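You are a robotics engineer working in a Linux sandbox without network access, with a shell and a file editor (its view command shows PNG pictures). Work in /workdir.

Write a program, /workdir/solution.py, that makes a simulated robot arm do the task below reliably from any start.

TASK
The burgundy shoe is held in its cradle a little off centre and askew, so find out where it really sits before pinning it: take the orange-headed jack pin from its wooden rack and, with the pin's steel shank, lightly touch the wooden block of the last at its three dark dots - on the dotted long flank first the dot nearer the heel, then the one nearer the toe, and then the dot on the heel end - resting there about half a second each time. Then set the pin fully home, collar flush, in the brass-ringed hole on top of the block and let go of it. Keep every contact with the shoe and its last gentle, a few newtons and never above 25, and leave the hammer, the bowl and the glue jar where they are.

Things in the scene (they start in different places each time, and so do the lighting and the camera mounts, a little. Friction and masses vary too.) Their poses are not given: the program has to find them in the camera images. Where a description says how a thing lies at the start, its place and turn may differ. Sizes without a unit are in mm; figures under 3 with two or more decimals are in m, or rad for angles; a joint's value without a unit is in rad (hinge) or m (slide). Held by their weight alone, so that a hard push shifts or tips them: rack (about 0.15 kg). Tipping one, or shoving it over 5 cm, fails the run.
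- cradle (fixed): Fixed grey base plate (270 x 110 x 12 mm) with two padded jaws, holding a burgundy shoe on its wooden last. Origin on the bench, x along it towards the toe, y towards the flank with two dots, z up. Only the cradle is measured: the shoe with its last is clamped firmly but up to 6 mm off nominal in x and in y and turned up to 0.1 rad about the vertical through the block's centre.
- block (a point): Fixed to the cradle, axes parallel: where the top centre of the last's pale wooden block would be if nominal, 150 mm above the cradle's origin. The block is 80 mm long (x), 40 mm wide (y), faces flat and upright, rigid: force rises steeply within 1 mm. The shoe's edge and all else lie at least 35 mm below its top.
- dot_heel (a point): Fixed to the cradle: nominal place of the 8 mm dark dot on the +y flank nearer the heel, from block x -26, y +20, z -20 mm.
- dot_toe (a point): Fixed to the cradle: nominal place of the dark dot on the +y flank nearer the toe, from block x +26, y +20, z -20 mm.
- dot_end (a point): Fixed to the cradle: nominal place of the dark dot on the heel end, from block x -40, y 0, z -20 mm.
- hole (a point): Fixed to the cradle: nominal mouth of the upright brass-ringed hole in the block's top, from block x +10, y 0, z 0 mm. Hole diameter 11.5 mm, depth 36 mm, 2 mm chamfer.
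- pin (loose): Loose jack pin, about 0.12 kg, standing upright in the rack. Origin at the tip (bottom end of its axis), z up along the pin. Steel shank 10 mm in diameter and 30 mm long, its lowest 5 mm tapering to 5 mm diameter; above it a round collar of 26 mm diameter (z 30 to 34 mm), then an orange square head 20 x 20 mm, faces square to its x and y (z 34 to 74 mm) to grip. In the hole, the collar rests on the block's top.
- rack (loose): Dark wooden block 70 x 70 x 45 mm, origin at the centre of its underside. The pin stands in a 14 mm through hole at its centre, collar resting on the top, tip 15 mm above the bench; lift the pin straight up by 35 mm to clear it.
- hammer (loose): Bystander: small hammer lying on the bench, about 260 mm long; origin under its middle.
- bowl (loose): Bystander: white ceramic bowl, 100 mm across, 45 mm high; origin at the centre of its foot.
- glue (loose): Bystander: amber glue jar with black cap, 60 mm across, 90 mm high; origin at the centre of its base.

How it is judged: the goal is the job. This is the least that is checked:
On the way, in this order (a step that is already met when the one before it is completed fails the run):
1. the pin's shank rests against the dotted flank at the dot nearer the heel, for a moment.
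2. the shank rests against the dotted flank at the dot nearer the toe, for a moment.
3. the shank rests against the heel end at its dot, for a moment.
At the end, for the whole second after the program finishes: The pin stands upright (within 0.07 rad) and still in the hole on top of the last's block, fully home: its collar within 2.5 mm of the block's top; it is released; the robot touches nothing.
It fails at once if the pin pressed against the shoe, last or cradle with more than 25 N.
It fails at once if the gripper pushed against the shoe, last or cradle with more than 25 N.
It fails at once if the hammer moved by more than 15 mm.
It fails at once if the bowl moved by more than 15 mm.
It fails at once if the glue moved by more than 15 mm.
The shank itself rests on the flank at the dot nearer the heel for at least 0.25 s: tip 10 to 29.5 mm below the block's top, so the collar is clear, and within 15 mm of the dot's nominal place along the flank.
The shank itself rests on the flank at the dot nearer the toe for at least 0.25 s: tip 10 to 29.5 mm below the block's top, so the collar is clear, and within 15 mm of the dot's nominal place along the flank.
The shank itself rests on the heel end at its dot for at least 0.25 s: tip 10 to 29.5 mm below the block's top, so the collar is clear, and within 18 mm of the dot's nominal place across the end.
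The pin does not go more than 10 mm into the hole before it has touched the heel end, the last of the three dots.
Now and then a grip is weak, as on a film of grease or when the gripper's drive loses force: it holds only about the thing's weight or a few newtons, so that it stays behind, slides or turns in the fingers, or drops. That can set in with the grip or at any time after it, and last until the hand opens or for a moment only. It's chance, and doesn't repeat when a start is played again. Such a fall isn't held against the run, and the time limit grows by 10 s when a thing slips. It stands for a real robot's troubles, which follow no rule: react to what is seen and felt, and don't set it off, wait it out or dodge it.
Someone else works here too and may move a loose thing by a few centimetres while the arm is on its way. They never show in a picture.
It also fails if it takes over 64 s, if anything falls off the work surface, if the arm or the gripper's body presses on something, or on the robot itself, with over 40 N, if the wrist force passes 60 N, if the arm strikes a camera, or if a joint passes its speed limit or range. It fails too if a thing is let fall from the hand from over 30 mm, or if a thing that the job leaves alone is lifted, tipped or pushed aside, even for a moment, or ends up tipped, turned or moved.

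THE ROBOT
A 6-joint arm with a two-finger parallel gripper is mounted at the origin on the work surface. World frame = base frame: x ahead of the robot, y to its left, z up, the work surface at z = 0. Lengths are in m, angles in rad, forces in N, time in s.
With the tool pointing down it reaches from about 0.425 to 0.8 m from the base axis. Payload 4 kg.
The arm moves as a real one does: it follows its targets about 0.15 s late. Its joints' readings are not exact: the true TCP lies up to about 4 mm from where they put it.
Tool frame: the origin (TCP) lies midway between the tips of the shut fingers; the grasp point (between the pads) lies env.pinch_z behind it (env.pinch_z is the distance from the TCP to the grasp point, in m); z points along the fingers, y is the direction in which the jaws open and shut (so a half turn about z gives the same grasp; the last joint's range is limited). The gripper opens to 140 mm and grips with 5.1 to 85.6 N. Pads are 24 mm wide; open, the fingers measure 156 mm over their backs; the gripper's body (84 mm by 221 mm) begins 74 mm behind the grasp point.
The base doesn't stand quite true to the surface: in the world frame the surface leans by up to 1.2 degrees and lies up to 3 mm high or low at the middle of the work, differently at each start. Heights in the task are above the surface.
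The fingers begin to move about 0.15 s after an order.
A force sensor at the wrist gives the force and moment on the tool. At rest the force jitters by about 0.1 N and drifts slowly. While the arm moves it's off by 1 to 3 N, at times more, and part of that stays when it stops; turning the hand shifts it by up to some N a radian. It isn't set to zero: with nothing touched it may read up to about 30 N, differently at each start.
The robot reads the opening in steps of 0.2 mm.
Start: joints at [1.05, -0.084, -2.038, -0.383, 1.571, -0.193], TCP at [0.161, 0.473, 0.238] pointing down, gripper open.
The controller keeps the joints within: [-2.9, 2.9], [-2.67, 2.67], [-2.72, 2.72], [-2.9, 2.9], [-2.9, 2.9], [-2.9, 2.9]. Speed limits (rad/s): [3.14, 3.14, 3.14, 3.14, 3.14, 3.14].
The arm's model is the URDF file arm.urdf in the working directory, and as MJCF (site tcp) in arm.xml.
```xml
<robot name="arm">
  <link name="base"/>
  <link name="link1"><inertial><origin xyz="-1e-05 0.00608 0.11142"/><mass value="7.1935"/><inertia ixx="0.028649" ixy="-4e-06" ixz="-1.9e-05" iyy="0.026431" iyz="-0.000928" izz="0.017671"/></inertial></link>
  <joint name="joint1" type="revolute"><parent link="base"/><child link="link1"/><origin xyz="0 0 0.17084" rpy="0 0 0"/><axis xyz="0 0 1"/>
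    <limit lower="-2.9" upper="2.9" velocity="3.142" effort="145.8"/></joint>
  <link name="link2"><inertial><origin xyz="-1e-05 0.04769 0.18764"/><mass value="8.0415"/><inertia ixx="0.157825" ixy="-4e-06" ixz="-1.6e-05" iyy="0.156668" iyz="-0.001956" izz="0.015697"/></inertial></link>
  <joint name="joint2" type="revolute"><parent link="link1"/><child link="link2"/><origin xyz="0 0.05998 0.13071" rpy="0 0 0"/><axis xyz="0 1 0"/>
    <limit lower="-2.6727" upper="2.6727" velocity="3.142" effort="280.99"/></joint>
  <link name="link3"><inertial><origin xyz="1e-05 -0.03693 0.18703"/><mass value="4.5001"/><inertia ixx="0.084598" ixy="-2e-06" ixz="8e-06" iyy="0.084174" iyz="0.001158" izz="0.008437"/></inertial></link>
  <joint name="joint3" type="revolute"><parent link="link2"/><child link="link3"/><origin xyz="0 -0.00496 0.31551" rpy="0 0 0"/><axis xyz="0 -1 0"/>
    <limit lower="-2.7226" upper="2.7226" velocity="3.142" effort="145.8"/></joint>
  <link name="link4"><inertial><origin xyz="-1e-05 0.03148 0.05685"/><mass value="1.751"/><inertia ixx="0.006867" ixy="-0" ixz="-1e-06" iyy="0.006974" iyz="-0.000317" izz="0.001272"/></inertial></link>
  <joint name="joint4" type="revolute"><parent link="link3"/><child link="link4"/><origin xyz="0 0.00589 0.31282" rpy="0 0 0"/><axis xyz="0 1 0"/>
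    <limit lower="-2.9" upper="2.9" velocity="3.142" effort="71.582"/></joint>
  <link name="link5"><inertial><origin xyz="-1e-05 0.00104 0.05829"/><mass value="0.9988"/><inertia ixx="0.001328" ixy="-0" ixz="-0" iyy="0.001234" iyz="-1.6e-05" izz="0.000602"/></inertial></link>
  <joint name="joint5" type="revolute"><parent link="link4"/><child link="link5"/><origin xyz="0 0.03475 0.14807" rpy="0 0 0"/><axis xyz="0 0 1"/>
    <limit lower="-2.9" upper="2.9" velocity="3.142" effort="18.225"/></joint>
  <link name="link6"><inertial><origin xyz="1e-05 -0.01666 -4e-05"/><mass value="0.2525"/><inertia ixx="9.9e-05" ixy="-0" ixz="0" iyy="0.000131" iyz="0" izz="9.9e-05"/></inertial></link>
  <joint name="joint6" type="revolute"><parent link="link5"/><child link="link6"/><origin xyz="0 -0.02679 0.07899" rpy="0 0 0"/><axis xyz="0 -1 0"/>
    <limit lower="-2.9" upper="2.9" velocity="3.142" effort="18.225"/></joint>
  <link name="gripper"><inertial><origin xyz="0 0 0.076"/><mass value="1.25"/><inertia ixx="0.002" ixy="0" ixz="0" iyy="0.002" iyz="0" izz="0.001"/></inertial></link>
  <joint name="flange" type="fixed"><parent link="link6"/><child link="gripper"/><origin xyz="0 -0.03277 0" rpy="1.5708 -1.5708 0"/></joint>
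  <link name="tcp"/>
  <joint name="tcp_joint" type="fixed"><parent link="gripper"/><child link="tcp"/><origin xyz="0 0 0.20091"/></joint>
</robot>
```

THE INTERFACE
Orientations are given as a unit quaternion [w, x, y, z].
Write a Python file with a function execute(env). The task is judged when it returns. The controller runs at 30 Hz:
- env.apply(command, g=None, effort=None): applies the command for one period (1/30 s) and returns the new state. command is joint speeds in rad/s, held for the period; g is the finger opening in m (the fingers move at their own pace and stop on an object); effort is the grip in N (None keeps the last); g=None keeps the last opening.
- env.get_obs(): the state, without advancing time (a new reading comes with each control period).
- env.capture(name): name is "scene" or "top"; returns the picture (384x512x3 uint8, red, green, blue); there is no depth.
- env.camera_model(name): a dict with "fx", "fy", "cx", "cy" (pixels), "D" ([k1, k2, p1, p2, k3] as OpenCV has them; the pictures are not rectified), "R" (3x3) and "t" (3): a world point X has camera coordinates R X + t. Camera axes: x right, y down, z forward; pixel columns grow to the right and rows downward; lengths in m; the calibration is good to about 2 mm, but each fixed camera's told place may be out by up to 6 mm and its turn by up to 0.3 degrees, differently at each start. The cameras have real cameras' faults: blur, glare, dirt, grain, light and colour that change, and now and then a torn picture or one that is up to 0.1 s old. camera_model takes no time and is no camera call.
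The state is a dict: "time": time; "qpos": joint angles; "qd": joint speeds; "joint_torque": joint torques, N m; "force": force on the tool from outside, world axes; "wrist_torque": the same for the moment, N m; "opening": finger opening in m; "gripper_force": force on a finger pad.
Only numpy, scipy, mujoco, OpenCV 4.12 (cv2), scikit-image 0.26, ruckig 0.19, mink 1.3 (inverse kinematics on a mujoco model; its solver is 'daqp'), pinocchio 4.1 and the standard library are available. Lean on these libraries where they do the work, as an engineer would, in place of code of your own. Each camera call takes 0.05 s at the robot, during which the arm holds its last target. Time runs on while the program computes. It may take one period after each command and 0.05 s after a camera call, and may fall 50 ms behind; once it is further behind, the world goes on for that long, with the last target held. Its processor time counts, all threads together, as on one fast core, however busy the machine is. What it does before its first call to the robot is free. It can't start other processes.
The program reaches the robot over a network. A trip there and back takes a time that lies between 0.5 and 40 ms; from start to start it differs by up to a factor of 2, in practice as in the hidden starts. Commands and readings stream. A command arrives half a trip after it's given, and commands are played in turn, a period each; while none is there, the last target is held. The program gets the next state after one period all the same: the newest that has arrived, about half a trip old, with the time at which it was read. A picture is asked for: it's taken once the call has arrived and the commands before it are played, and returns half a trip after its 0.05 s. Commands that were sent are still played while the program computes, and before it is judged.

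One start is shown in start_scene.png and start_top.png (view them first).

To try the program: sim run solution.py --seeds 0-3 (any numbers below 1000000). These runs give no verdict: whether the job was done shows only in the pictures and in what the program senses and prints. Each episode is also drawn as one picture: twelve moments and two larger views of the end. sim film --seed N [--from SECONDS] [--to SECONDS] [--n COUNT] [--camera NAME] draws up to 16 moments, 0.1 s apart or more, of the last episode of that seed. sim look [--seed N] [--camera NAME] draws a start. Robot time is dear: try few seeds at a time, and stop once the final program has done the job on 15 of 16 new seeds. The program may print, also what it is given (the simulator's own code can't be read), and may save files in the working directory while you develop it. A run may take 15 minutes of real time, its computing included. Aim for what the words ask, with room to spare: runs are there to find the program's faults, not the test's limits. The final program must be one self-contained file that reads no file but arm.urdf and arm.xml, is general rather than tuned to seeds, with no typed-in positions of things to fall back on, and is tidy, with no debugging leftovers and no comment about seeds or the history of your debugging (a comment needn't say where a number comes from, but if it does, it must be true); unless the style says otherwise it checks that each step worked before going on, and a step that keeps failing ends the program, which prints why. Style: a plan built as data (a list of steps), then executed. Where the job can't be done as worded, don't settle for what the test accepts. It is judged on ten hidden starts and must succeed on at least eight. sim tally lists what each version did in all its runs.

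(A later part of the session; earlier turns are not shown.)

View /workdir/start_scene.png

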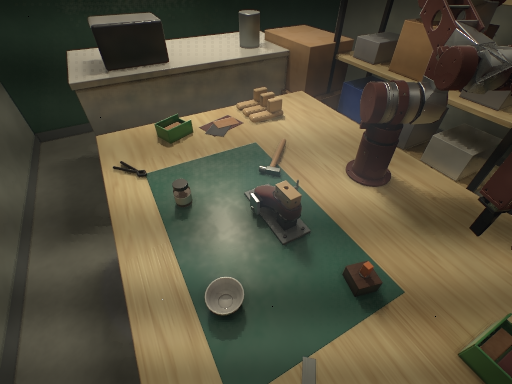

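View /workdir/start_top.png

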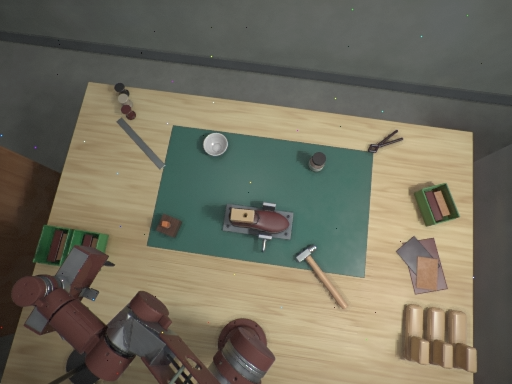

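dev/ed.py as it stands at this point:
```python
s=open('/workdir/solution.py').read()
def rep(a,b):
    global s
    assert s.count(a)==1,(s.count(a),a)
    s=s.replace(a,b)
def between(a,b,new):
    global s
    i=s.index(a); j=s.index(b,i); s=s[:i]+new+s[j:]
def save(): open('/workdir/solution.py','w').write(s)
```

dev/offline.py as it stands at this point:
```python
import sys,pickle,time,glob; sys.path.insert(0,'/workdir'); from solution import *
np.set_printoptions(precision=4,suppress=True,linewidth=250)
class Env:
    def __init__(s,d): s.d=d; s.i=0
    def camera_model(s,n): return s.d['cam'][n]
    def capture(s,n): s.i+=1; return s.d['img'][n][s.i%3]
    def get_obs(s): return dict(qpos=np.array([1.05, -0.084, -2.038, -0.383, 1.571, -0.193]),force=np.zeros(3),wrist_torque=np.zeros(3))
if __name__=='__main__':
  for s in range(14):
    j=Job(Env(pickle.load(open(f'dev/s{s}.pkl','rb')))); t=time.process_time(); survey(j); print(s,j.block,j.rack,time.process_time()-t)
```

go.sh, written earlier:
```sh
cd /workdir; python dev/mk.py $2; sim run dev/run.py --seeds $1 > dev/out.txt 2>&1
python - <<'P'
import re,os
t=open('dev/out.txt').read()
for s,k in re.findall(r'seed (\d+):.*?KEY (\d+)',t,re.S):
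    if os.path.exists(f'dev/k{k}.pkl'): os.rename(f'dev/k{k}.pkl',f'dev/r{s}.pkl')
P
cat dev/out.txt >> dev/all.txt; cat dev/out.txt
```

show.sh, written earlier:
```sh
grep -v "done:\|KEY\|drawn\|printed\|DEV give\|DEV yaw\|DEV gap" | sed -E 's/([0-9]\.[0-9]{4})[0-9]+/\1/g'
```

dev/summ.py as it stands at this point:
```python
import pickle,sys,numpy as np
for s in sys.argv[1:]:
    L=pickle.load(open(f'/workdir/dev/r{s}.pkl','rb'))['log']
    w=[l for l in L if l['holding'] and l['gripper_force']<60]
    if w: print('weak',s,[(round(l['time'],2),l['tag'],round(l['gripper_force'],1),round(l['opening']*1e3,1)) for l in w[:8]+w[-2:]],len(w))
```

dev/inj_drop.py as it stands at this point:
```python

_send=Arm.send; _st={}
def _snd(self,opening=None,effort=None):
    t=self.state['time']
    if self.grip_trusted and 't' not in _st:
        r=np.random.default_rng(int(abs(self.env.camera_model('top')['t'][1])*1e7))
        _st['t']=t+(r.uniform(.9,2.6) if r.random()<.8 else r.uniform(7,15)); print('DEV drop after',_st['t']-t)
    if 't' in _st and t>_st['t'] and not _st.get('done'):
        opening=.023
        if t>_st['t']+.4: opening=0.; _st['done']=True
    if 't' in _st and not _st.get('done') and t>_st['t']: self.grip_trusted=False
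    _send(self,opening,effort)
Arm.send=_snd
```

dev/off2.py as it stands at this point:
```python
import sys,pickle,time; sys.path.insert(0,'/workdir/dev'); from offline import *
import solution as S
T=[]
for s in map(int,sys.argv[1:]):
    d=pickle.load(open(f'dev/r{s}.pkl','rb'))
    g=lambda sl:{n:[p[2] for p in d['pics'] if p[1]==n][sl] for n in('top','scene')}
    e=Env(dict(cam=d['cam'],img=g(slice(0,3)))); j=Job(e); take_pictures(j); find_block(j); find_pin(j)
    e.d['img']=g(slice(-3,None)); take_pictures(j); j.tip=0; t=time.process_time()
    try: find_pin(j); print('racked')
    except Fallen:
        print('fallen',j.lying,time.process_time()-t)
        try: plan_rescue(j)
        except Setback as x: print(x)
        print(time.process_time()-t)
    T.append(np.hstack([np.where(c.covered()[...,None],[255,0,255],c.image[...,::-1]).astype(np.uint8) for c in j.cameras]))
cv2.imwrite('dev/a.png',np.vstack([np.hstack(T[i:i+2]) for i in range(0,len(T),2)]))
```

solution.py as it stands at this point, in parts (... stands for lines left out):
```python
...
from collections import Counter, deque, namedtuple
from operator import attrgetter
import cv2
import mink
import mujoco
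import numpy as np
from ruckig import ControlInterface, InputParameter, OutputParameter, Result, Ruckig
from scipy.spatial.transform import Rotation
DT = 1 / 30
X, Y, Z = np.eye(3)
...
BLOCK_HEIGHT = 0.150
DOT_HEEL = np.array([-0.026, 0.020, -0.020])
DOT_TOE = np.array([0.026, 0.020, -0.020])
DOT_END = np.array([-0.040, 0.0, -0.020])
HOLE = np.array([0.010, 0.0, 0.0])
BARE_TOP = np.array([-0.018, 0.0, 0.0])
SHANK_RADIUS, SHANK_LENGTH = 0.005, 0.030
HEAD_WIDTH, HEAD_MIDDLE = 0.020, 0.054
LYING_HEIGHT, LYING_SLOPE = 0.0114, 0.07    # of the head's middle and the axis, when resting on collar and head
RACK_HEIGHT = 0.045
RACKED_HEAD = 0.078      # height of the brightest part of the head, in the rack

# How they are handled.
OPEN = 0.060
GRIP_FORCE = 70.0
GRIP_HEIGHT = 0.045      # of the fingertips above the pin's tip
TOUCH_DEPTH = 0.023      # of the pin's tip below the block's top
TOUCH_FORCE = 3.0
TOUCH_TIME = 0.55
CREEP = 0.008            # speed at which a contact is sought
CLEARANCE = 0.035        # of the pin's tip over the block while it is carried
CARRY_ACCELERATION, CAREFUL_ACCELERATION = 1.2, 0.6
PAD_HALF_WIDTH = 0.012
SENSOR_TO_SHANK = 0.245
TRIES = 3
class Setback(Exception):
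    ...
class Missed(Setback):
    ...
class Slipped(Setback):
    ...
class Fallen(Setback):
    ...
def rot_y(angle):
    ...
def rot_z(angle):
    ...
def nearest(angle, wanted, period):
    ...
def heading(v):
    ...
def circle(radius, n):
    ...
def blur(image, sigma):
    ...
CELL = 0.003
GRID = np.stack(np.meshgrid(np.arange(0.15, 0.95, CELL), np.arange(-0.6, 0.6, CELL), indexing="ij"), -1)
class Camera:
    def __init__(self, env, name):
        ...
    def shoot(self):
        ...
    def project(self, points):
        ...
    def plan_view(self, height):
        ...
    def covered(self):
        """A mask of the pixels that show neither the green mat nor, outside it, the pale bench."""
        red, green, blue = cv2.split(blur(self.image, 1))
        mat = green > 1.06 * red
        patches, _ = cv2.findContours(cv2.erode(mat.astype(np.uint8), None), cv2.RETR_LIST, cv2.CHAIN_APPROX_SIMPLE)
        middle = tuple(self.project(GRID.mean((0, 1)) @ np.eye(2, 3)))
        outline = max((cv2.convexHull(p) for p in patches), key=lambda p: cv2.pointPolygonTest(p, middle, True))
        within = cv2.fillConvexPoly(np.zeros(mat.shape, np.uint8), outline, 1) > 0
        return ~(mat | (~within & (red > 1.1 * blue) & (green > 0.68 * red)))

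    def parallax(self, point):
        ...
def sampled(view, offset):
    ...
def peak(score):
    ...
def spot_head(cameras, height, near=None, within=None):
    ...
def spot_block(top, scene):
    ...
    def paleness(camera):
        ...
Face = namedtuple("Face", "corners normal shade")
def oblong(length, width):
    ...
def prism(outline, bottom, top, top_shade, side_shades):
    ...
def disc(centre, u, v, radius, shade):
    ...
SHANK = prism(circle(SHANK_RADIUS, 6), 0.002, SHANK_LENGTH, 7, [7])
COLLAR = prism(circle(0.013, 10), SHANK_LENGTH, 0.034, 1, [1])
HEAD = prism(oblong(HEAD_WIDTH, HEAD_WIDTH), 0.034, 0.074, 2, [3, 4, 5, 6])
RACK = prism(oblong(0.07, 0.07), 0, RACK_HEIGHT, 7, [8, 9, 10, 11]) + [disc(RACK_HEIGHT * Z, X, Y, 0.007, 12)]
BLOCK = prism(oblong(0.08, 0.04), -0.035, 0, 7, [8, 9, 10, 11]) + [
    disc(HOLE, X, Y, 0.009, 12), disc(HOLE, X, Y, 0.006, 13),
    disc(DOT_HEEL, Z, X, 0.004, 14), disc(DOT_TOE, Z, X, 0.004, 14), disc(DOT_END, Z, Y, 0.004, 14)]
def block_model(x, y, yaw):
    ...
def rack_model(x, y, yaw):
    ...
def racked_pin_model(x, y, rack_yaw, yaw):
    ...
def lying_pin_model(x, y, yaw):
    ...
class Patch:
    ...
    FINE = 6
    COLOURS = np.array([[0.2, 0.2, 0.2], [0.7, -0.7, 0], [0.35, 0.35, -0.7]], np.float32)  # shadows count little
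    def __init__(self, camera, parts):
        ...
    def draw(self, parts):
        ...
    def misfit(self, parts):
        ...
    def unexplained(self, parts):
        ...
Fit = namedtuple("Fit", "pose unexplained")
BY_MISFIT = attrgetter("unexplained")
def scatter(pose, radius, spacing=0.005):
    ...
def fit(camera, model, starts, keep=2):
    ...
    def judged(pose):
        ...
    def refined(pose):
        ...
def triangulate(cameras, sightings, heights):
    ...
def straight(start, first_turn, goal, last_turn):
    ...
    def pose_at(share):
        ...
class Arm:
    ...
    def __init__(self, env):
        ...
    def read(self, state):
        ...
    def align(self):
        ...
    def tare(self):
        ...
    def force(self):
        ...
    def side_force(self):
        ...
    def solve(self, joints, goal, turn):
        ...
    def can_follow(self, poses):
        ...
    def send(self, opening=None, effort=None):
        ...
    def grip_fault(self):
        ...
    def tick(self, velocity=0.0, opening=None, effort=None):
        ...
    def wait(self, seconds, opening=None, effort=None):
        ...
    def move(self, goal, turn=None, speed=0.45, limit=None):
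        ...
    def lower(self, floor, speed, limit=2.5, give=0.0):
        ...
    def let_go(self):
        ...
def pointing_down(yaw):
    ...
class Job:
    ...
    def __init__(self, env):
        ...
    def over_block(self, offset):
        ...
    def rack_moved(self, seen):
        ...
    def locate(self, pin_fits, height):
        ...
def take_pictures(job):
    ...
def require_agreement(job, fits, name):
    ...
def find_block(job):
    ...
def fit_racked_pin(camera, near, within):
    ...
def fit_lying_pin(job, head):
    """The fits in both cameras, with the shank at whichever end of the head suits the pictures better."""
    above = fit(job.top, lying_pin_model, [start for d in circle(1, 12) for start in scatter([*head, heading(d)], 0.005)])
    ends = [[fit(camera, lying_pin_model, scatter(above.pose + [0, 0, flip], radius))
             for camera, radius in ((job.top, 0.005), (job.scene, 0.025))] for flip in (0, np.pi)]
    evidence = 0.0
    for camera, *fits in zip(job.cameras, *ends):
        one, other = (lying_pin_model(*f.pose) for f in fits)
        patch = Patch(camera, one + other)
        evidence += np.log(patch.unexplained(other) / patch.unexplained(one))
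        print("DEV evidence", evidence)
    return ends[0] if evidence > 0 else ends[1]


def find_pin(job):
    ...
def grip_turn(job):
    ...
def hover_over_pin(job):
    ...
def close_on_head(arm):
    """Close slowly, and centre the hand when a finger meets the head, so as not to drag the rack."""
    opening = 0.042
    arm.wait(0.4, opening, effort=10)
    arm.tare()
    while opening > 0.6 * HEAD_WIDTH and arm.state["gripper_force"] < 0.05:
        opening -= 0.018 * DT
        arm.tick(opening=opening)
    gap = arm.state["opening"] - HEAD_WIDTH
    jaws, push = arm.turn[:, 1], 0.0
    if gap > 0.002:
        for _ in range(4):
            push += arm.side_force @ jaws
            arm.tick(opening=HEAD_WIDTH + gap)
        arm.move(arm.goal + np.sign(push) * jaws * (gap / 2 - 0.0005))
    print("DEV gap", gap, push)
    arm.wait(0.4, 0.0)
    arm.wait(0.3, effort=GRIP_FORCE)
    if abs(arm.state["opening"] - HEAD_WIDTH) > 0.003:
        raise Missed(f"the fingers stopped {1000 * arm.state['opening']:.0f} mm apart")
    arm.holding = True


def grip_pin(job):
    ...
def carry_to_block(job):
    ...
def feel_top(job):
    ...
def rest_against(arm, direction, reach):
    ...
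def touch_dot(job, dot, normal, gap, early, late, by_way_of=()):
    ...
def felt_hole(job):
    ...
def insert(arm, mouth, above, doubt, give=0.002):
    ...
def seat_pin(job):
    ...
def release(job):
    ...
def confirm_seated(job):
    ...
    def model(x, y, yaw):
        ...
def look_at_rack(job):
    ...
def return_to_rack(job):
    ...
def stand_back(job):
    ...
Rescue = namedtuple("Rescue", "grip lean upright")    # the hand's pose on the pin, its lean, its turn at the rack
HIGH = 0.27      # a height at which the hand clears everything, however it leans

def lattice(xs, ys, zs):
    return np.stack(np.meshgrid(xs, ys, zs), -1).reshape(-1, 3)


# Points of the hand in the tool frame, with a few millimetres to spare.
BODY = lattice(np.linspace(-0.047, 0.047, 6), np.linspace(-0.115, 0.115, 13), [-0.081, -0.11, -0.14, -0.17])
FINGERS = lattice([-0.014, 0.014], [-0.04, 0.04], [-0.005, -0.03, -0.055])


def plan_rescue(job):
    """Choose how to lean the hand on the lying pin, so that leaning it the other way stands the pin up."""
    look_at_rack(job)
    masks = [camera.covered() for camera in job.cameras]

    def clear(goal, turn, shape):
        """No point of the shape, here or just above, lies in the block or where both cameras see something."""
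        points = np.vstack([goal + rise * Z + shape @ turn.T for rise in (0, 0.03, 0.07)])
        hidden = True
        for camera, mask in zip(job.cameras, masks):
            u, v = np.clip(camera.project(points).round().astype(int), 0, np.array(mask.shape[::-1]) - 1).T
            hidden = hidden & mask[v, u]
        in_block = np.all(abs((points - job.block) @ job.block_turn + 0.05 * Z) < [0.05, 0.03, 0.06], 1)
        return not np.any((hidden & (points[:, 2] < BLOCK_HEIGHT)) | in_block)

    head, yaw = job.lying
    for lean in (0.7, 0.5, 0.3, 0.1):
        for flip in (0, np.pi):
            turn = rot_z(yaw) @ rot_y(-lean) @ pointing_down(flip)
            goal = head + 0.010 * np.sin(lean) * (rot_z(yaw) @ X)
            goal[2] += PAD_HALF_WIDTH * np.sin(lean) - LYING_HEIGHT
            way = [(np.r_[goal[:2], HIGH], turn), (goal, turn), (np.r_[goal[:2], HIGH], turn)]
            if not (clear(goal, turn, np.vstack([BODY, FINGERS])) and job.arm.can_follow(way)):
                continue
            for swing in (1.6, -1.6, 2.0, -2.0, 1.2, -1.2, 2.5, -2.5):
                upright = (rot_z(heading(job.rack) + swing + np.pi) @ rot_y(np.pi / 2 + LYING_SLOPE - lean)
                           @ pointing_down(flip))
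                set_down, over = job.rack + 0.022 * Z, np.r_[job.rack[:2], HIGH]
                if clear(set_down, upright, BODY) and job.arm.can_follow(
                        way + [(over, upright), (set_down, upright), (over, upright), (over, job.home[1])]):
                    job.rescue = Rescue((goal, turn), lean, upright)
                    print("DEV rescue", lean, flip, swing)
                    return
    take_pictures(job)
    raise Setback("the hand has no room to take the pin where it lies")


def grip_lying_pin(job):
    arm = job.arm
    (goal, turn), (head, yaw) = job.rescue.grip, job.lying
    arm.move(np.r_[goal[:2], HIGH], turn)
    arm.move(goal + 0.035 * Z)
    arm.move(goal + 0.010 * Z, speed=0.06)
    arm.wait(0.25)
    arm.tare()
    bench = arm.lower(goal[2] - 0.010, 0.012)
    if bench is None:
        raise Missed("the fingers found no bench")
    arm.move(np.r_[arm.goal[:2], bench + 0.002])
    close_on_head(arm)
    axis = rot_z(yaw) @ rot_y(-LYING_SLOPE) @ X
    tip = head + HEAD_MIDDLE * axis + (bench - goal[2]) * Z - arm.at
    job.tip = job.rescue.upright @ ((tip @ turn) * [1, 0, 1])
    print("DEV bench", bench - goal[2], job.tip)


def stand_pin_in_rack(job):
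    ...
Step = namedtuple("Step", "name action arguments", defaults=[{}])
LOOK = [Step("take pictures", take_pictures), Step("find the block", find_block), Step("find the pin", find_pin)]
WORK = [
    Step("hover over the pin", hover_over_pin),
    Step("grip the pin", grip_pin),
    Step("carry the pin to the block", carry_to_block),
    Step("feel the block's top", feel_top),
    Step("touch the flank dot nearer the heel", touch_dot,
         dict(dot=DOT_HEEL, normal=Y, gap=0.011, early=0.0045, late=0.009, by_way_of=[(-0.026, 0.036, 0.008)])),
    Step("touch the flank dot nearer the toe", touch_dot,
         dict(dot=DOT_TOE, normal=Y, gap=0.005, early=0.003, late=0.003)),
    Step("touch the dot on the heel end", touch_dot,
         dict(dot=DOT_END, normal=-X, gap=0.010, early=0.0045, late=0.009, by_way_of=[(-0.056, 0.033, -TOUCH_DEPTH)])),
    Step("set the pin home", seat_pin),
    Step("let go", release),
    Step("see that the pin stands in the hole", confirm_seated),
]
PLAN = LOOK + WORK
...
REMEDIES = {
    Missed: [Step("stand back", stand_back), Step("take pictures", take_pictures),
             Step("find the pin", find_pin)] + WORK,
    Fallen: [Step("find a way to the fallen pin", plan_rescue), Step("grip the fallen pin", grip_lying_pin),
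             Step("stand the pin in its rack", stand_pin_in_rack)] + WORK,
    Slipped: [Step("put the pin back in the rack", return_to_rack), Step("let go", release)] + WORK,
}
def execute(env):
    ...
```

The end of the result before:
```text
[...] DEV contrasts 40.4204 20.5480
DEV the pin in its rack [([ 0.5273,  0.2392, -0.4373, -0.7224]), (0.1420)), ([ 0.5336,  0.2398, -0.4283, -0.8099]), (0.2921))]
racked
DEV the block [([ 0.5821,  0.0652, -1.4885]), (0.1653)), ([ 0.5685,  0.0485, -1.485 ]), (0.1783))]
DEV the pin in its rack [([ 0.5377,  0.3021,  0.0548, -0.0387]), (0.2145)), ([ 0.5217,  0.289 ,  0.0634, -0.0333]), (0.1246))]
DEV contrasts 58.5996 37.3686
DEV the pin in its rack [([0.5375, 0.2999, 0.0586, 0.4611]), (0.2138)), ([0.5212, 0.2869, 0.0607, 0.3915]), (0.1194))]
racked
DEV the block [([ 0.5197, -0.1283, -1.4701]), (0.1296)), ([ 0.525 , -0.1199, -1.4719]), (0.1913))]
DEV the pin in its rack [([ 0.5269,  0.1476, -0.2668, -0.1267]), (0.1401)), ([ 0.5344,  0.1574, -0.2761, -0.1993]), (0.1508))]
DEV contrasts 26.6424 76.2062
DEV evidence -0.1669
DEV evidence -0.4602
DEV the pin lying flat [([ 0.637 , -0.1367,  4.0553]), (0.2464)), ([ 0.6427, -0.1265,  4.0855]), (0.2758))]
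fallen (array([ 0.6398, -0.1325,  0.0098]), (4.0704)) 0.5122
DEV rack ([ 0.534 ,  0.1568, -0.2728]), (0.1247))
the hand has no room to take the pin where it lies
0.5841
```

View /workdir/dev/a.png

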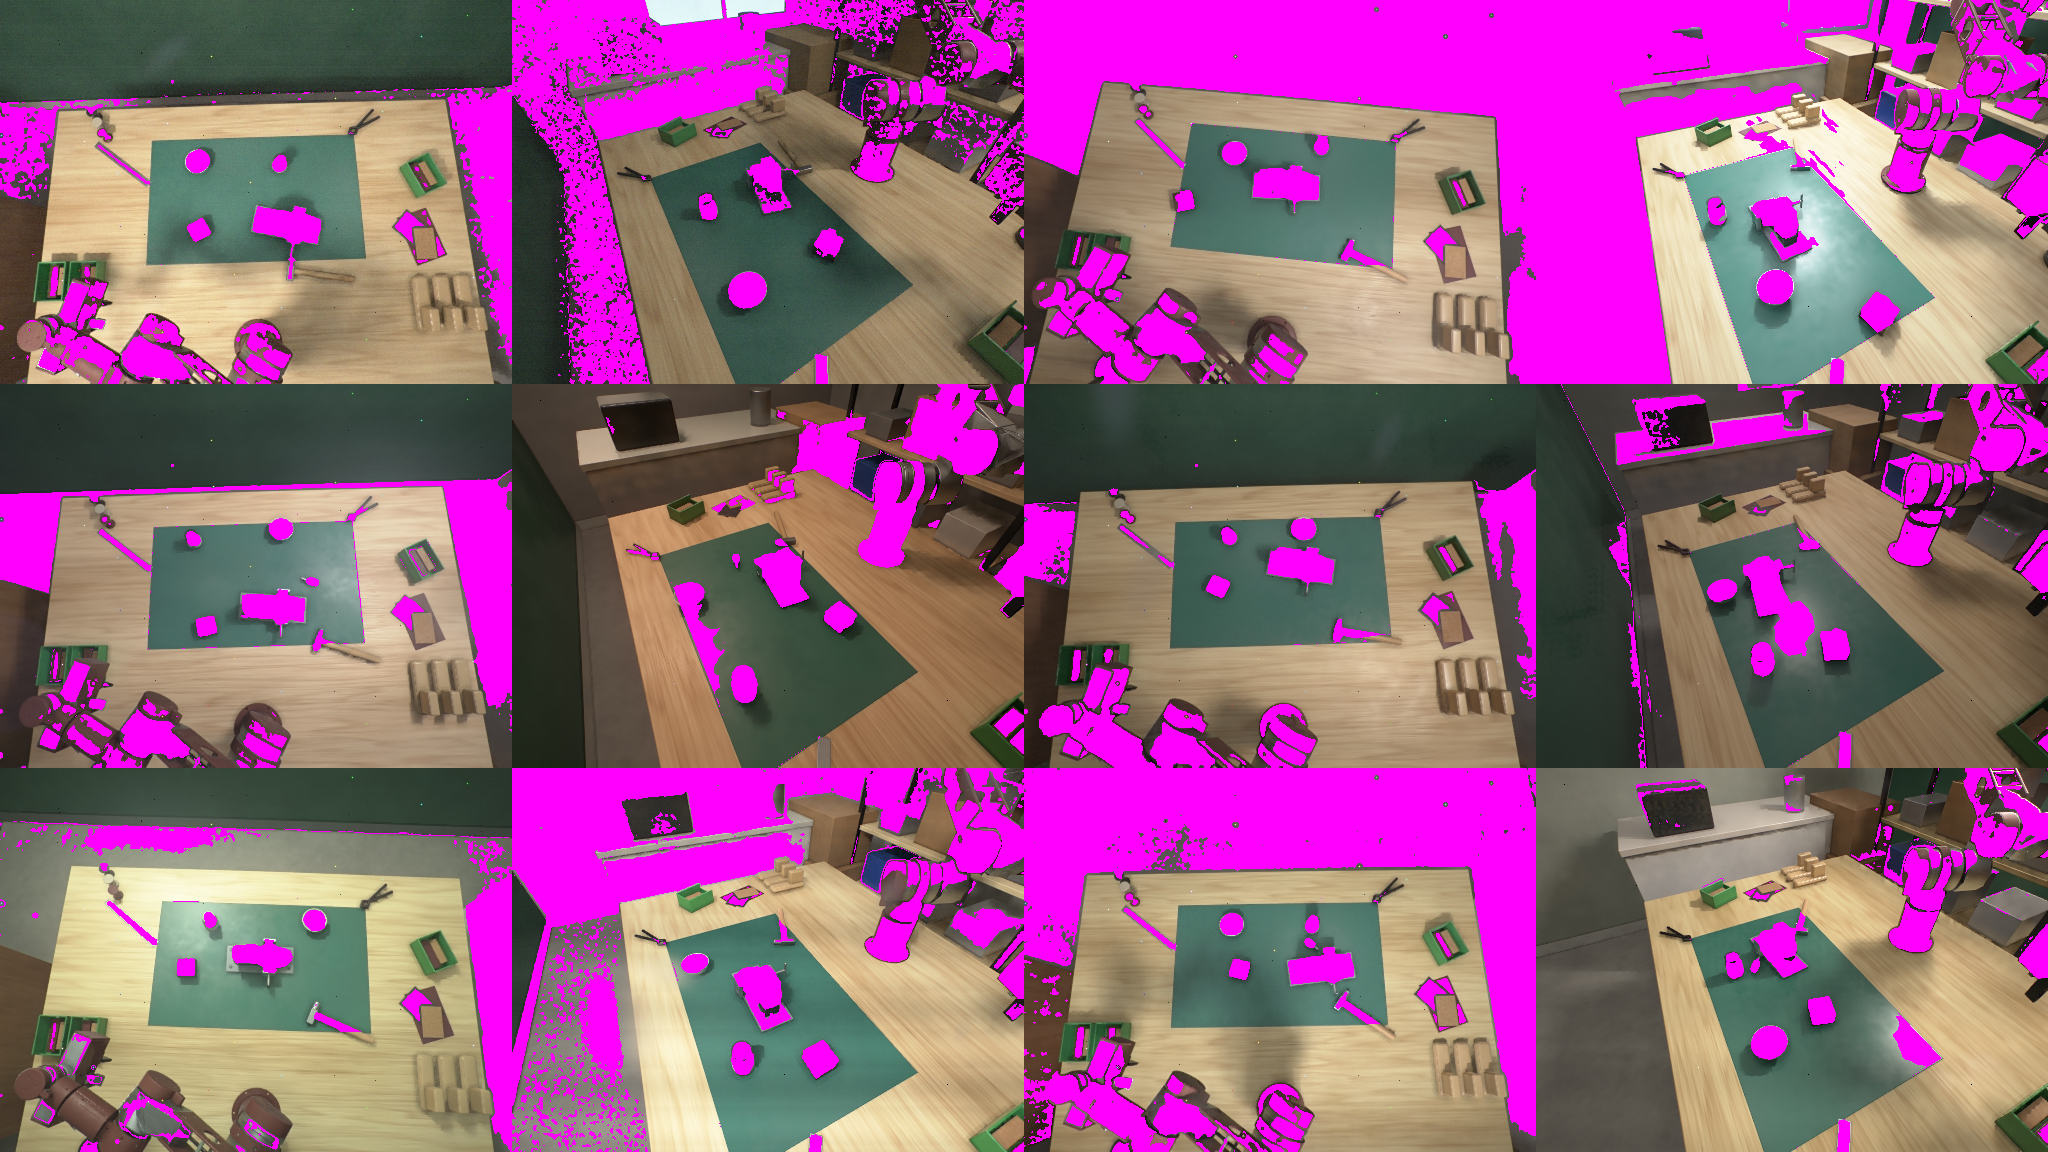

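```bash
cd /workdir; cat > dev/e2.py <<'E'
from ed import *
rep("        return ~(mat | (~within & (red > 1.1 * blue) & (green > 0.68 * red)))","        bench = ~within & (red > 1.1 * blue) & (green > 0.68 * red)\n        return cv2.erode((mat | bench).astype(np.uint8), np.ones((5, 5))) == 0")
save()
E
PYTHONPATH=dev python dev/e2.py
cat > dev/off3.py <<'E'
import sys,pickle,time,glob; sys.path.insert(0,'/workdir/dev'); from offline import *
import solution as S, builtins
S.print=lambda *a:None
got=[]
ra=S.require_agreement
S.require_agreement=lambda j,f,n:(got.append(f),ra(j,f,n))
for f in sorted(glob.glob('dev/r*.pkl')):
    d=pickle.load(open(f,'rb')); got.clear()
    e=Env(dict(cam=d['cam'],img={n:[p[2] for p in d['pics'] if p[1]==n][:3] for n in('top','scene')})); j=Job(e); t=time.process_time(); take_pictures(j); find_block(j); find_pin(j)
    print(f[4:-4],*['%.2f'%x.unexplained for g in got for x in g],(got[0][0].pose-got[0][1].pose),(got[1][0].pose-got[1][1].pose),'%.2f'%(time.process_time()-t))
E
OMP_NUM_THREADS=1 python dev/off3.py
sed -i 's/(r.uniform(.9,2.6) if r.random()<.8 else r.uniform(7,15))/r.uniform(1.55,2.0)/' dev/inj_drop.py
bash dev/go.sh 110-113 dev/inj_drop.py | grep -v "KEY\|DEV give\|DEV yaw\|surprise" | sed -E 's/([0-9]\.[0-9]{4})[0-9]+/\1/g'
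```

```text
r0 0.12 0.17 0.13 0.19 [ 0.0116  0.0051 -0.0135] [ 0.0141  0.0075 -0.0198  0.017 ] 1.09
r1 0.16 0.28 0.18 0.27 [-0.0084  0.0046 -0.0088] [-0.0067  0.0076 -0.0015  0.0023] 1.34
r10 0.17 0.16 0.13 0.15 [ 0.0013 -0.0031  0.0038] [ 0.003  -0.0019  0.0024  0.0301] 0.97
r100 0.15 0.21 0.16 0.20 [ 0.0029 -0.0034  0.0055] [-0.0005 -0.008  -0.0069  0.0202] 0.90
r101 0.14 0.26 0.17 0.21 [-0.0052 -0.005   0.0072] [-0.0079 -0.0085  0.0003  0.0051] 1.17
r102 0.17 0.15 0.15 0.24 [ 0.0048  0.0008 -0.0093] [ 0.0068  0.0039 -0.0024  0.0052] 0.99
r103 0.23 0.16 0.16 0.13 [-0.0022  0.0093  0.0493] [-0.0022  0.0111  0.0012  0.0751] 0.96
r104 0.12 0.16 0.13 0.29 [-0.0069 -0.0005 -0.0086] [-0.0066 -0.0005 -0.0054  0.0945] 0.91
r105 0.17 0.18 0.21 0.12 [ 0.0136  0.0166 -0.0035] [ 0.0161  0.0131 -0.0085 -0.0054] 0.98
r106 0.15 0.17 0.23 0.17 [-0.0005 -0.0022  0.0051] [ 0.003  -0.0013 -0.0144  0.0881] 0.91
r107 0.13 0.19 0.14 0.15 [-0.0053 -0.0084  0.0017] [-0.0075 -0.0098  0.0094  0.0725] 0.76
r11 0.16 0.13 0.13 0.29 [-0.0059 -0.0016  0.0035] [-0.0081 -0.002   0.007   0.0412] 1.04
r12 0.19 0.25 0.17 0.16 [-0.0007 -0.0002  0.0009] [-0.0039 -0.0015  0.0118  0.0497] 0.77
r13 0.17 0.18 0.27 0.12 [0.0089 0.0022 0.0044] [0.0099 0.0047 0.001  0.008 ] 1.05
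r14 0.13 0.21 0.16 0.22 [-0.0015  0.0006  0.002 ] [-0.0038 -0.0008 -0.0073 -0.0843] 1.14
r15 0.13 0.15 0.16 0.14 [-0.0012 -0.0067 -0.0001] [-0.      0.0003  0.006   0.0377] 0.94
r16 0.14 0.27 0.14 0.20 [-0.005  -0.0135  0.009 ] [-0.0069 -0.0133  0.0124 -0.0523] 0.91
r17 0.13 0.14 0.16 0.15 [-0.0106  0.0049 -0.0042] [-0.0077  0.0074 -0.0059 -0.0388] 1.16
r18 0.16 0.13 0.12 0.13 [ 0.0021 -0.0014 -0.0157] [ 0.     -0.0007  0.0113 -0.0083] 1.15
r19 0.18 0.37 0.15 0.17 [0.0042 0.0012 0.0036] [ 0.0058  0.002  -0.0066 -0.069 ] 0.73
r2 0.15 0.14 0.27 0.14 [ 0.0067 -0.0102 -0.0064] [ 0.0094 -0.0015 -0.0279  0.0175] 0.69
r20 0.13 0.29 0.16 0.29 [0.0033 0.0005 0.0213] [-0.0019 -0.002   0.0074  0.1407] 0.72
r21 0.14 0.15 0.17 0.18 [0.01   0.0107 0.0076] [ 0.0111  0.0094 -0.012  -0.2086] 0.84
r22 0.12 0.21 0.20 0.14 [ 0.0027 -0.011   0.0111] [ 0.0031 -0.008  -0.0102  0.1631] 1.14
r23 0.15 0.16 0.16 0.16 [ 0.0064 -0.0056  0.0017] [ 0.0047 -0.008  -0.007   0.0711] 1.08
r3 0.14 0.16 0.25 0.13 [-0.0019 -0.008   0.0158] [-0.0016 -0.0054  0.018  -0.099 ] 0.95
r4 0.15 0.17 0.15 0.20 [-0.0023  0.0009 -0.0108] [ 0.0005 -0.002  -0.02    0.2097] 0.89
r5 0.17 0.20 0.16 0.19 [-0.0021  0.0016 -0.0266] [ 0.0027  0.0036 -0.0112  0.0177] 1.20
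r6 0.16 0.19 0.18 0.21 [-0.0027  0.0012 -0.0088] [-0.0027 -0.0002  0.0001  0.0658] 1.13
r7 0.12 0.17 0.18 0.11 [ 0.0018 -0.0046  0.0107] [ 0.0043 -0.0016  0.0018 -0.0128] 0.84
r8 0.13 0.30 0.14 0.22 [-0.0035 -0.0032  0.0193] [-0.0032 -0.0027  0.0057  0.0823] 1.01
r9 0.15 0.18 0.18 0.16 [ 0.0089 -0.0052  0.0142] [ 0.0082 -0.0037  0.0005 -0.0271] 0.85
seed 110: ran (17.14 s, 1.27 s of it while the program computed)
  peaks (forces smoothed over 0.04 s; joint_speed as a share of its limit): {'wrist_N': 3.37, 'joint_speed': 0.48}
  printed:
      0.0 s  done: take pictures
    DEV the block [([ 0.4863, -0.1387, -1.654 ]), (0.1215)), ([ 0.4963, -0.1295, -1.6667]), (0.2149))]
      0.0 s  done: find the block
    DEV the pin in its rack [([0.4241, 0.1267, 0.0321, 0.0593]), (0.1349)), ([0.4371, 0.1336, 0.0103, 0.0348]), (0.1527))]
      0.0 s  done: find the pin
    DEV ([0.4371, 0.1335, 0.0097, 0.064 ]), (0.1641)) [0.438 0.141] 50.7370
      3.0 s  done: hover over the pin
    DEV gap 0.0066 1.4643
      8.1 s  done: grip the pin
    DEV drop after 1.9394
     10.6 s  done: carry the pin to the block
     10.7 s  could not feel the block's top: the pin has left the fingers
     13.7 s  done: stand back
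     13.7 s  done: take pictures
    DEV contrasts 25.8331 78.8821
    DEV evidence -0.2297
    DEV evidence -0.3863
    DEV the pin lying flat [([ 0.5718, -0.0189,  2.4729]), (0.2820)), ([ 0.5814, -0.014 ,  2.497 ]), (0.3625))]
     13.7 s  could not find the pin: it lies on the bench
    DEV rack ([0.4374, 0.1336, 0.0085]), (0.1093))
     13.7 s  could not find a way to the fallen pin: the hand has no room to take the pin where it lies
    DEV rack ([0.4374, 0.1336, 0.0128]), (0.1111))
     13.7 s  could not find a way to the fallen pin: the hand has no room to take the pin where it lies
    DEV rack ([0.4374, 0.1336, 0.011 ]), (0.1076))
     13.7 s  could not find a way to the fallen pin: the hand has no room to take the pin where it lies
    Giving up: 'find a way to the fallen pin' failed 3 times.
seed 111: ran (16.19 s, 1.11 s of it while the program computed)
  peaks (forces smoothed over 0.04 s; joint_speed as a share of its limit): {'wrist_N': 2.99, 'joint_speed': 0.37}
  printed:
      0.0 s  done: take pictures
    DEV the block [([ 0.5458, -0.16  , -1.4345]), (0.1373)), ([ 0.5404, -0.1537, -1.4455]), (0.2186))]
      0.0 s  done: find the block
    DEV the pin in its rack [([ 0.6002,  0.1651, -0.1796, -0.197 ]), (0.1310)), ([ 0.5968,  0.1754, -0.1725, -0.3262]), (0.3206))]
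      0.0 s  done: find the pin
    DEV ([ 0.5968,  0.1756, -0.1735, -0.3138]), (0.3075)) [0.594 0.171] 44.7872
      3.0 s  done: hover over the pin
    DEV gap 0.0060 0.6717
      7.0 s  done: grip the pin
    DEV drop after 1.6505
      9.6 s  could not carry the pin to the block: the pin has left the fingers
     12.7 s  done: stand back
     12.7 s  done: take pictures
    DEV contrasts 25.4556 64.7574
    DEV evidence -0.2451
    DEV evidence -0.3299
    DEV the pin lying flat [([0.5873, 0.036 , 1.1098]), (0.1985)), ([0.5988, 0.028 , 1.1418]), (0.4276))]
     12.7 s  could not find the pin: it lies on the bench
    DEV rack ([ 0.5967,  0.1756, -0.1711]), (0.2731))
     12.7 s  could not find a way to the fallen pin: the hand has no room to take the pin where it lies
    DEV rack ([ 0.5967,  0.1756, -0.1717]), (0.2721))
     12.7 s  could not find a way to the fallen pin: the hand has no room to take the pin where it lies
    DEV rack ([ 0.5967,  0.1756, -0.1714]), (0.2729))
     12.7 s  could not find a way to the fallen pin: the hand has no room to take the pin where it lies
    Giving up: 'find a way to the fallen pin' failed 3 times.
seed 112: ran (15.5 s, 1.16 s of it while the program computed)
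  peaks (forces smoothed over 0.04 s; joint_speed as a share of its limit): {'wrist_N': 3.1, 'joint_speed': 0.42}
  printed:
      0.0 s  done: take pictures
    DEV the block [([ 0.4974, -0.0042, -1.7474]), (0.1643)), ([ 0.5018, -0.0108, -1.7546]), (0.1677))]
      0.0 s  done: find the block
    DEV the pin in its rack [([ 0.4665,  0.2282, -0.4528, -0.1549]), (0.1690)), ([ 0.4729,  0.2232, -0.4592, -0.0446]), (0.1415))]
      0.0 s  done: find the pin
    DEV ([ 0.4729,  0.2229, -0.4571, -0.0728]), (0.1586)) [0.477 0.222] 47.7115
      3.0 s  done: hover over the pin
    DEV gap 0.0036 -0.9707
      7.0 s  done: grip the pin
    DEV drop after 1.7711
      9.4 s  done: carry the pin to the block
      9.5 s  could not feel the block's top: the pin has left the fingers
     12.2 s  done: stand back
     12.2 s  done: take pictures
    DEV contrasts 20.6979 90.2302
    DEV evidence -0.3948
    DEV evidence -0.5324
    DEV the pin lying flat [([0.4885, 0.1403, 2.135 ]), (0.2225)), ([0.4934, 0.1348, 2.1554]), (0.2531))]
     12.2 s  could not find the pin: it lies on the bench
    DEV rack ([ 0.4729,  0.2224, -0.4575]), (0.1352))
     12.2 s  could not find a way to the fallen pin: the hand has no room to take the pin where it lies
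    DEV rack ([ 0.4729,  0.2223, -0.4564]), (0.1351))
     12.2 s  could not find a way to the fallen pin: the hand has no room to take the pin where it lies
    DEV rack ([ 0.4729,  0.2223, -0.4562]), (0.1353))
     12.2 s  could not find a way to the fallen pin: the hand has no room to take the pin where it lies
    Giving up: 'find a way to the fallen pin' failed 3 times.
seed 113: ran (15.75 s, 1.52 s of it while the program computed)
  peaks (forces smoothed over 0.04 s; joint_speed as a share of its limit): {'wrist_N': 3.08, 'joint_speed': 0.36}
  printed:
      0.0 s  done: take pictures
    DEV the block [([ 0.4588,  0.0412, -1.5371]), (0.1561)), ([ 0.4473,  0.0377, -1.5167]), (0.2405))]
      0.0 s  done: find the block
    DEV the pin in its rack [([ 0.4164,  0.3558, -0.0151, -0.1916]), (0.1331)), ([ 0.4024,  0.3517, -0.0063, -0.0518]), (0.2612))]
      0.0 s  done: find the pin
    DEV ([ 0.4023,  0.3517, -0.0051, -0.0847]), (0.2429)) [0.402 0.357] 36.0166
      3.0 s  done: hover over the pin
    DEV gap 0.0047 1.2374
      7.0 s  done: grip the pin
    DEV drop after 1.7493
      9.6 s  could not carry the pin to the block: the pin has left the fingers
     12.2 s  done: stand back
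     12.2 s  done: take pictures
    DEV contrasts 19.2485 75.3412
    DEV evidence -0.4236
    DEV evidence -0.5350
    DEV the pin lying flat [([0.4193, 0.1622, 3.1561]), (0.1587)), ([0.418 , 0.1808, 3.1485]), (0.3009))]
     12.2 s  could not find the pin: it lies on the bench
    DEV rack ([ 0.4023,  0.3519, -0.0079]), (0.1979))
     12.2 s  could not find a way to the fallen pin: the hand has no room to take the pin where it lies
    DEV rack ([ 0.4022,  0.3519, -0.0091]), (0.1997))
     12.2 s  could not find a way to the fallen pin: the hand has no room to take the pin where it lies
    DEV rack ([ 0.4022,  0.3519, -0.0109]), (0.1994))
     12.2 s  could not find a way to the fallen pin: the hand has no room to take the pin where it lies
    Giving up: 'find a way to the fallen pin' failed 3 times.
seed 110 drawn, picture: /workdir/pics/film_52_110.png
seed 111 drawn, picture: /workdir/pics/film_52_111.png
seed 112 drawn, picture: /workdir/pics/film_52_112.png
seed 113 drawn, picture: /workdir/pics/film_52_113.png
4 run
```

```bash
cd /workdir; python - <<'E'
import pickle,cv2,numpy as np
T=[]
for s in range(110,114):
    d=pickle.load(open(f'/workdir/dev/r{s}.pkl','rb'))
    for n,sl in(('top',np.s_[140:270,140:305]),('scene',np.s_[170:300,230:395])):
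        im=np.median([p[2] for p in d['pics'] if p[1]==n][-3:],0).astype(np.uint8)
        T.append(cv2.resize(im[sl][...,::-1],None,fx=3,fy=3,interpolation=cv2.INTER_CUBIC))
cv2.imwrite('/workdir/dev/b.png',np.vstack([np.hstack(T[i*4:i*4+4]) for i in range(2)]))
E
```

View /workdir/dev/b.png

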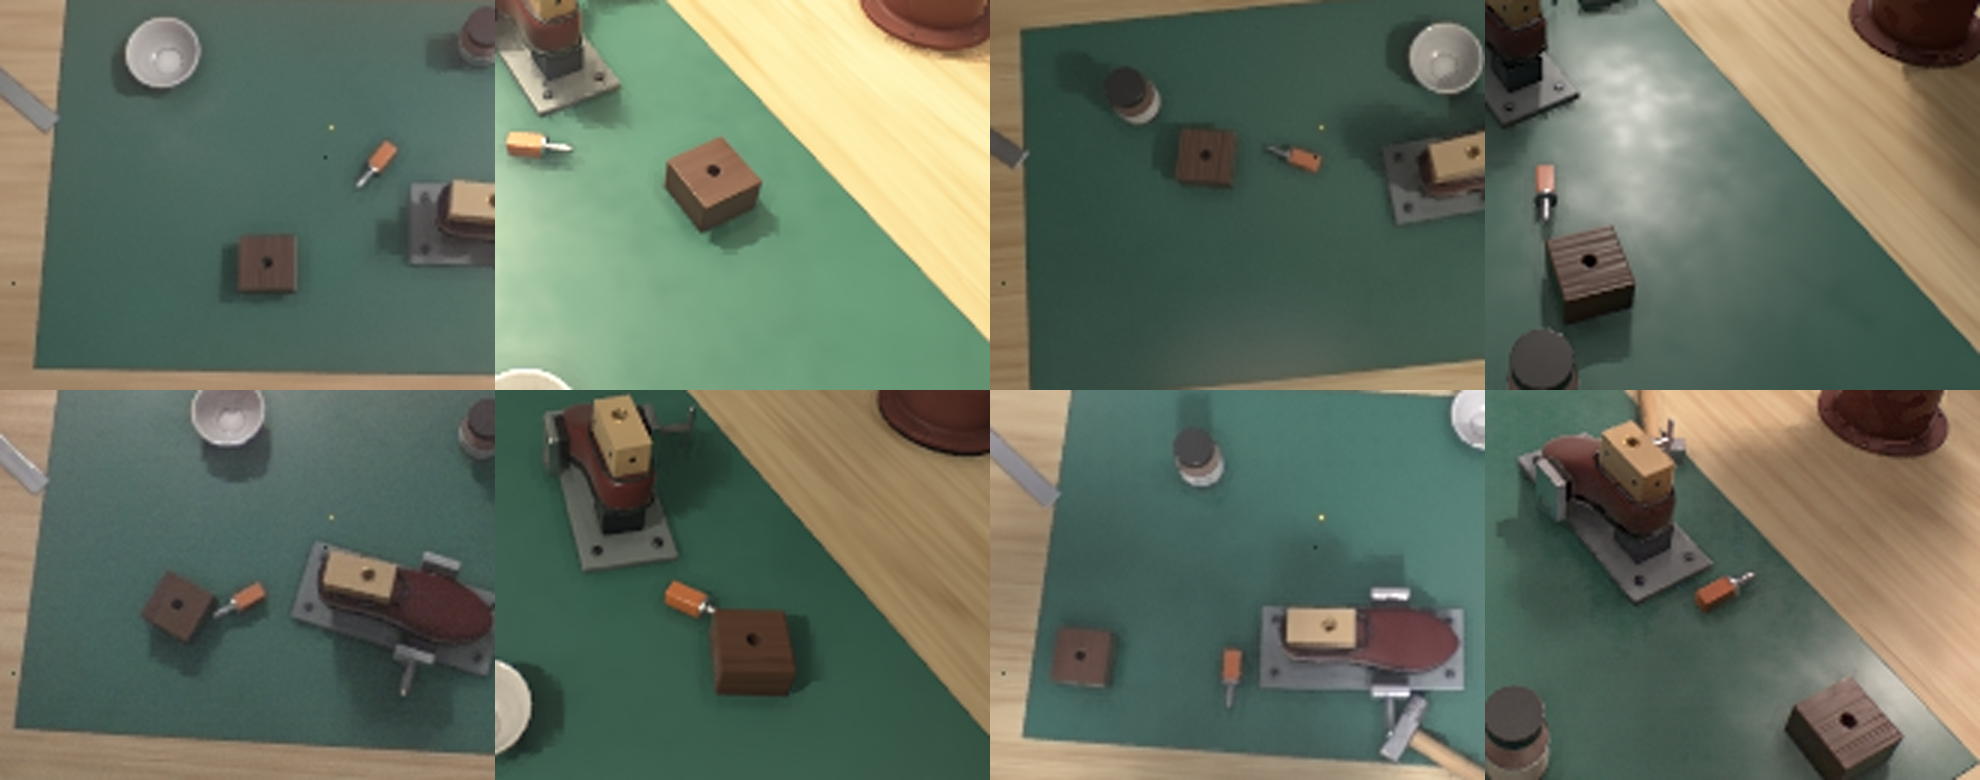

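```bash
cd /workdir; cat > dev/e3.py <<'E'
from ed import *
rep('''    ends = [[fit(camera, lying_pin_model, scatter(above.pose + [0, 0, flip], radius))
             for camera, radius in ((job.top, 0.005), (job.scene, 0.025))] for flip in (0, np.pi)]
''','''    errors = [pose[:2] - job.block_sightings[0][:2] for pose in job.block_sightings]
    ends = [[fit(camera, lying_pin_model, scatter(above.pose + [*error, flip], 0.005))
             for camera, error in zip(job.cameras, errors)] for flip in (0, np.pi)]
''')
between("def plan_rescue","    head, yaw = job.lying",'''def is_clear(job, masks, points):
    """Whether these points, and the way down to them, keep off the cradle, the shoe, the rack and all else."""
    points = np.vstack([points + rise * Z for rise in (0, 0.03, 0.07)])
    local = (points - job.block) @ job.block_turn
    from_rack = np.linalg.norm((points - job.rack)[:, :2], axis=1)
    hit = (from_rack < 0.05) & (points[:, 2] < job.rack[2] + 0.005)
    for low, high, top in SHOE_AND_CRADLE:
        hit |= np.all((local[:, :2] > low) & (local[:, :2] < high), 1) & (local[:, 2] < top)
    # Anything else is no taller than the jar, and lies where both cameras see something.
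    other = (from_rack > 0.085) & np.any(abs(local[:, :2] - [0.055, 0]) > [0.17, 0.09], 1) & (points[:, 2] < 0.105)
    for camera, mask in zip(job.cameras, masks):
        u, v = np.clip(camera.project(points).round().astype(int), 0, np.array(mask.shape[::-1]) - 1).T
        other &= mask[v, u]
    return not np.any(hit | other)


def plan_rescue(job):
    """Choose how to lean the hand on the lying pin, so that leaning it the other way stands the pin up."""
    look_at_rack(job)
    masks = [camera.covered() for camera in job.cameras]
''')
rep("clear(goal, turn, np.vstack([BODY, FINGERS])) and","is_clear(job, masks, goal + HAND @ turn.T) and")
rep("clear(set_down, upright, BODY) and","is_clear(job, masks, set_down + BODY @ upright.T) and")
rep("FINGERS = lattice([-0.014, 0.014], [-0.04, 0.04], [-0.005, -0.03, -0.055])\n",'''HAND = np.vstack([BODY, lattice([-0.014, 0.014], [-0.033, 0.033], [-0.005, -0.03, -0.055])])
# Generous boxes round the block, shoe, jaws and plate: opposite corners and top, from the block's top centre.
SHOE_AND_CRADLE = [((-0.046, -0.026), (0.046, 0.026), 0.008), ((-0.06, -0.05), (0.19, 0.05), -0.028),
                   ((0.05, -0.14), (0.15, 0.085), -0.06), ((-0.088, -0.06), (0.2, 0.06), -0.13)]
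''')
rep("    arm.move(np.r_[goal[:2], HIGH], turn)\n","    arm.tick(opening=NARROW)\n    arm.move(np.r_[goal[:2], HIGH], turn)\n")
rep("OPEN = 0.060\n","OPEN, NARROW = 0.060, 0.042\n")
rep("    opening = 0.042\n","    opening = NARROW\n")
save()
E
PYTHONPATH=dev python dev/e3.py
cat >> dev/off2.py <<'E'
E
sed -i 's/^T=\[\]/T=[]\nic=S.is_clear; cf=S.Arm.can_follow; tr=[]\nS.is_clear=lambda j,m,p:(r:=ic(j,m,p),tr.append((" P" if len(p)>312 else "s")+"-+"[r]))[0]\nS.Arm.can_follow=lambda a,p:(r:=cf(a,p),tr.append("k"+"-+"[r]))[0]/; s/        print(time.process_time()-t)/        print(time.process_time()-t,"".join(tr)); tr.clear()/' dev/off2.py
OMP_NUM_THREADS=1 python dev/off2.py 102 107 110 111 112 113 | sed 's/np.float64//g;s/Fit(pose=array//g;s/unexplained=//g' | bash dev/show.sh | grep -v "evidence\|contrasts\|DEV rack\|the block"
```

```text
DEV the pin in its rack [([ 0.389 ,  0.1934,  0.1944, -0.023 ]), (0.1505)), ([ 0.3822,  0.1896,  0.1968, -0.0282]), (0.2367))]
DEV the pin lying flat [([ 0.5568, -0.2328,  1.1992]), (0.3380)), ([ 0.5528, -0.229 ,  1.2171]), (0.1767))]
fallen (array([ 0.5547, -0.2314,  0.0106]), (1.2081)) 0.3098
the hand has no room to take the pin where it lies
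0.3843  P- P- P- P- P- P- P- P-
DEV the pin in its rack [([ 0.5269,  0.1476, -0.2668, -0.1267]), (0.1401)), ([ 0.5344,  0.1574, -0.2761, -0.1993]), (0.1508))]
DEV the pin lying flat [([ 0.637 , -0.1367,  4.0553]), (0.2464)), ([ 0.6426, -0.1265,  4.0869]), (0.2762))]
fallen (array([ 0.6398, -0.1325,  0.0098]), (4.0711)) 0.2922
the hand has no room to take the pin where it lies
0.3502  P- P- P- P- P- P- P- P-
DEV the pin in its rack [([0.4241, 0.1267, 0.0321, 0.0593]), (0.1349)), ([0.4371, 0.1336, 0.0103, 0.0348]), (0.1527))]
DEV the pin lying flat [([ 0.5717, -0.0188,  2.4776]), (0.2804)), ([ 0.5813, -0.014 ,  2.4976]), (0.3630))]
fallen (array([ 0.5765, -0.0171,  0.0098]), (2.4876)) 0.4997
the hand has no room to take the pin where it lies
0.5816  P- P- P- P- P- P- P- P-
DEV the pin in its rack [([ 0.6002,  0.1651, -0.1796, -0.197 ]), (0.1310)), ([ 0.5968,  0.1754, -0.1725, -0.3262]), (0.3206))]
DEV the pin lying flat [([0.5873, 0.0362, 1.1083]), (0.1981)), ([0.5852, 0.0464, 1.1715]), (0.4703))]
fallen (array([0.5862, 0.0408, 0.0102]), (1.1398)) 0.3511
the hand has no room to take the pin where it lies
0.4329  P- P- P- P- P- P- P- P-
DEV the pin in its rack [([ 0.4665,  0.2282, -0.4528, -0.1549]), (0.1690)), ([ 0.4729,  0.2232, -0.4592, -0.0446]), (0.1415))]
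DEV the pin lying flat [([0.4884, 0.1403, 2.1315]), (0.2236)), ([0.4933, 0.1347, 2.1735]), (0.2523))]
fallen (array([0.4909, 0.1375, 0.0116]), (2.1525)) 0.4471
the hand has no room to take the pin where it lies
1.0154  P- P- P- P- P- P- P+k+s-s+k-s-s+k-s-s+k-s+k-s+k- P+k+s-s+k-s-s+k-s-s+k-s+k-s+k-
DEV the pin in its rack [([ 0.4164,  0.3558, -0.0151, -0.1916]), (0.1331)), ([ 0.4024,  0.3517, -0.0063, -0.0518]), (0.2612))]
DEV the pin lying flat [([0.4193, 0.1621, 3.1548]), (0.1599)), ([0.4066, 0.1587, 3.1924]), (0.3074))]
fallen (array([0.4134, 0.1607, 0.013 ]), (3.1735)) 0.4667
the hand has no room to take the pin where it lies
0.5576  P- P- P- P- P- P- P- P-
```

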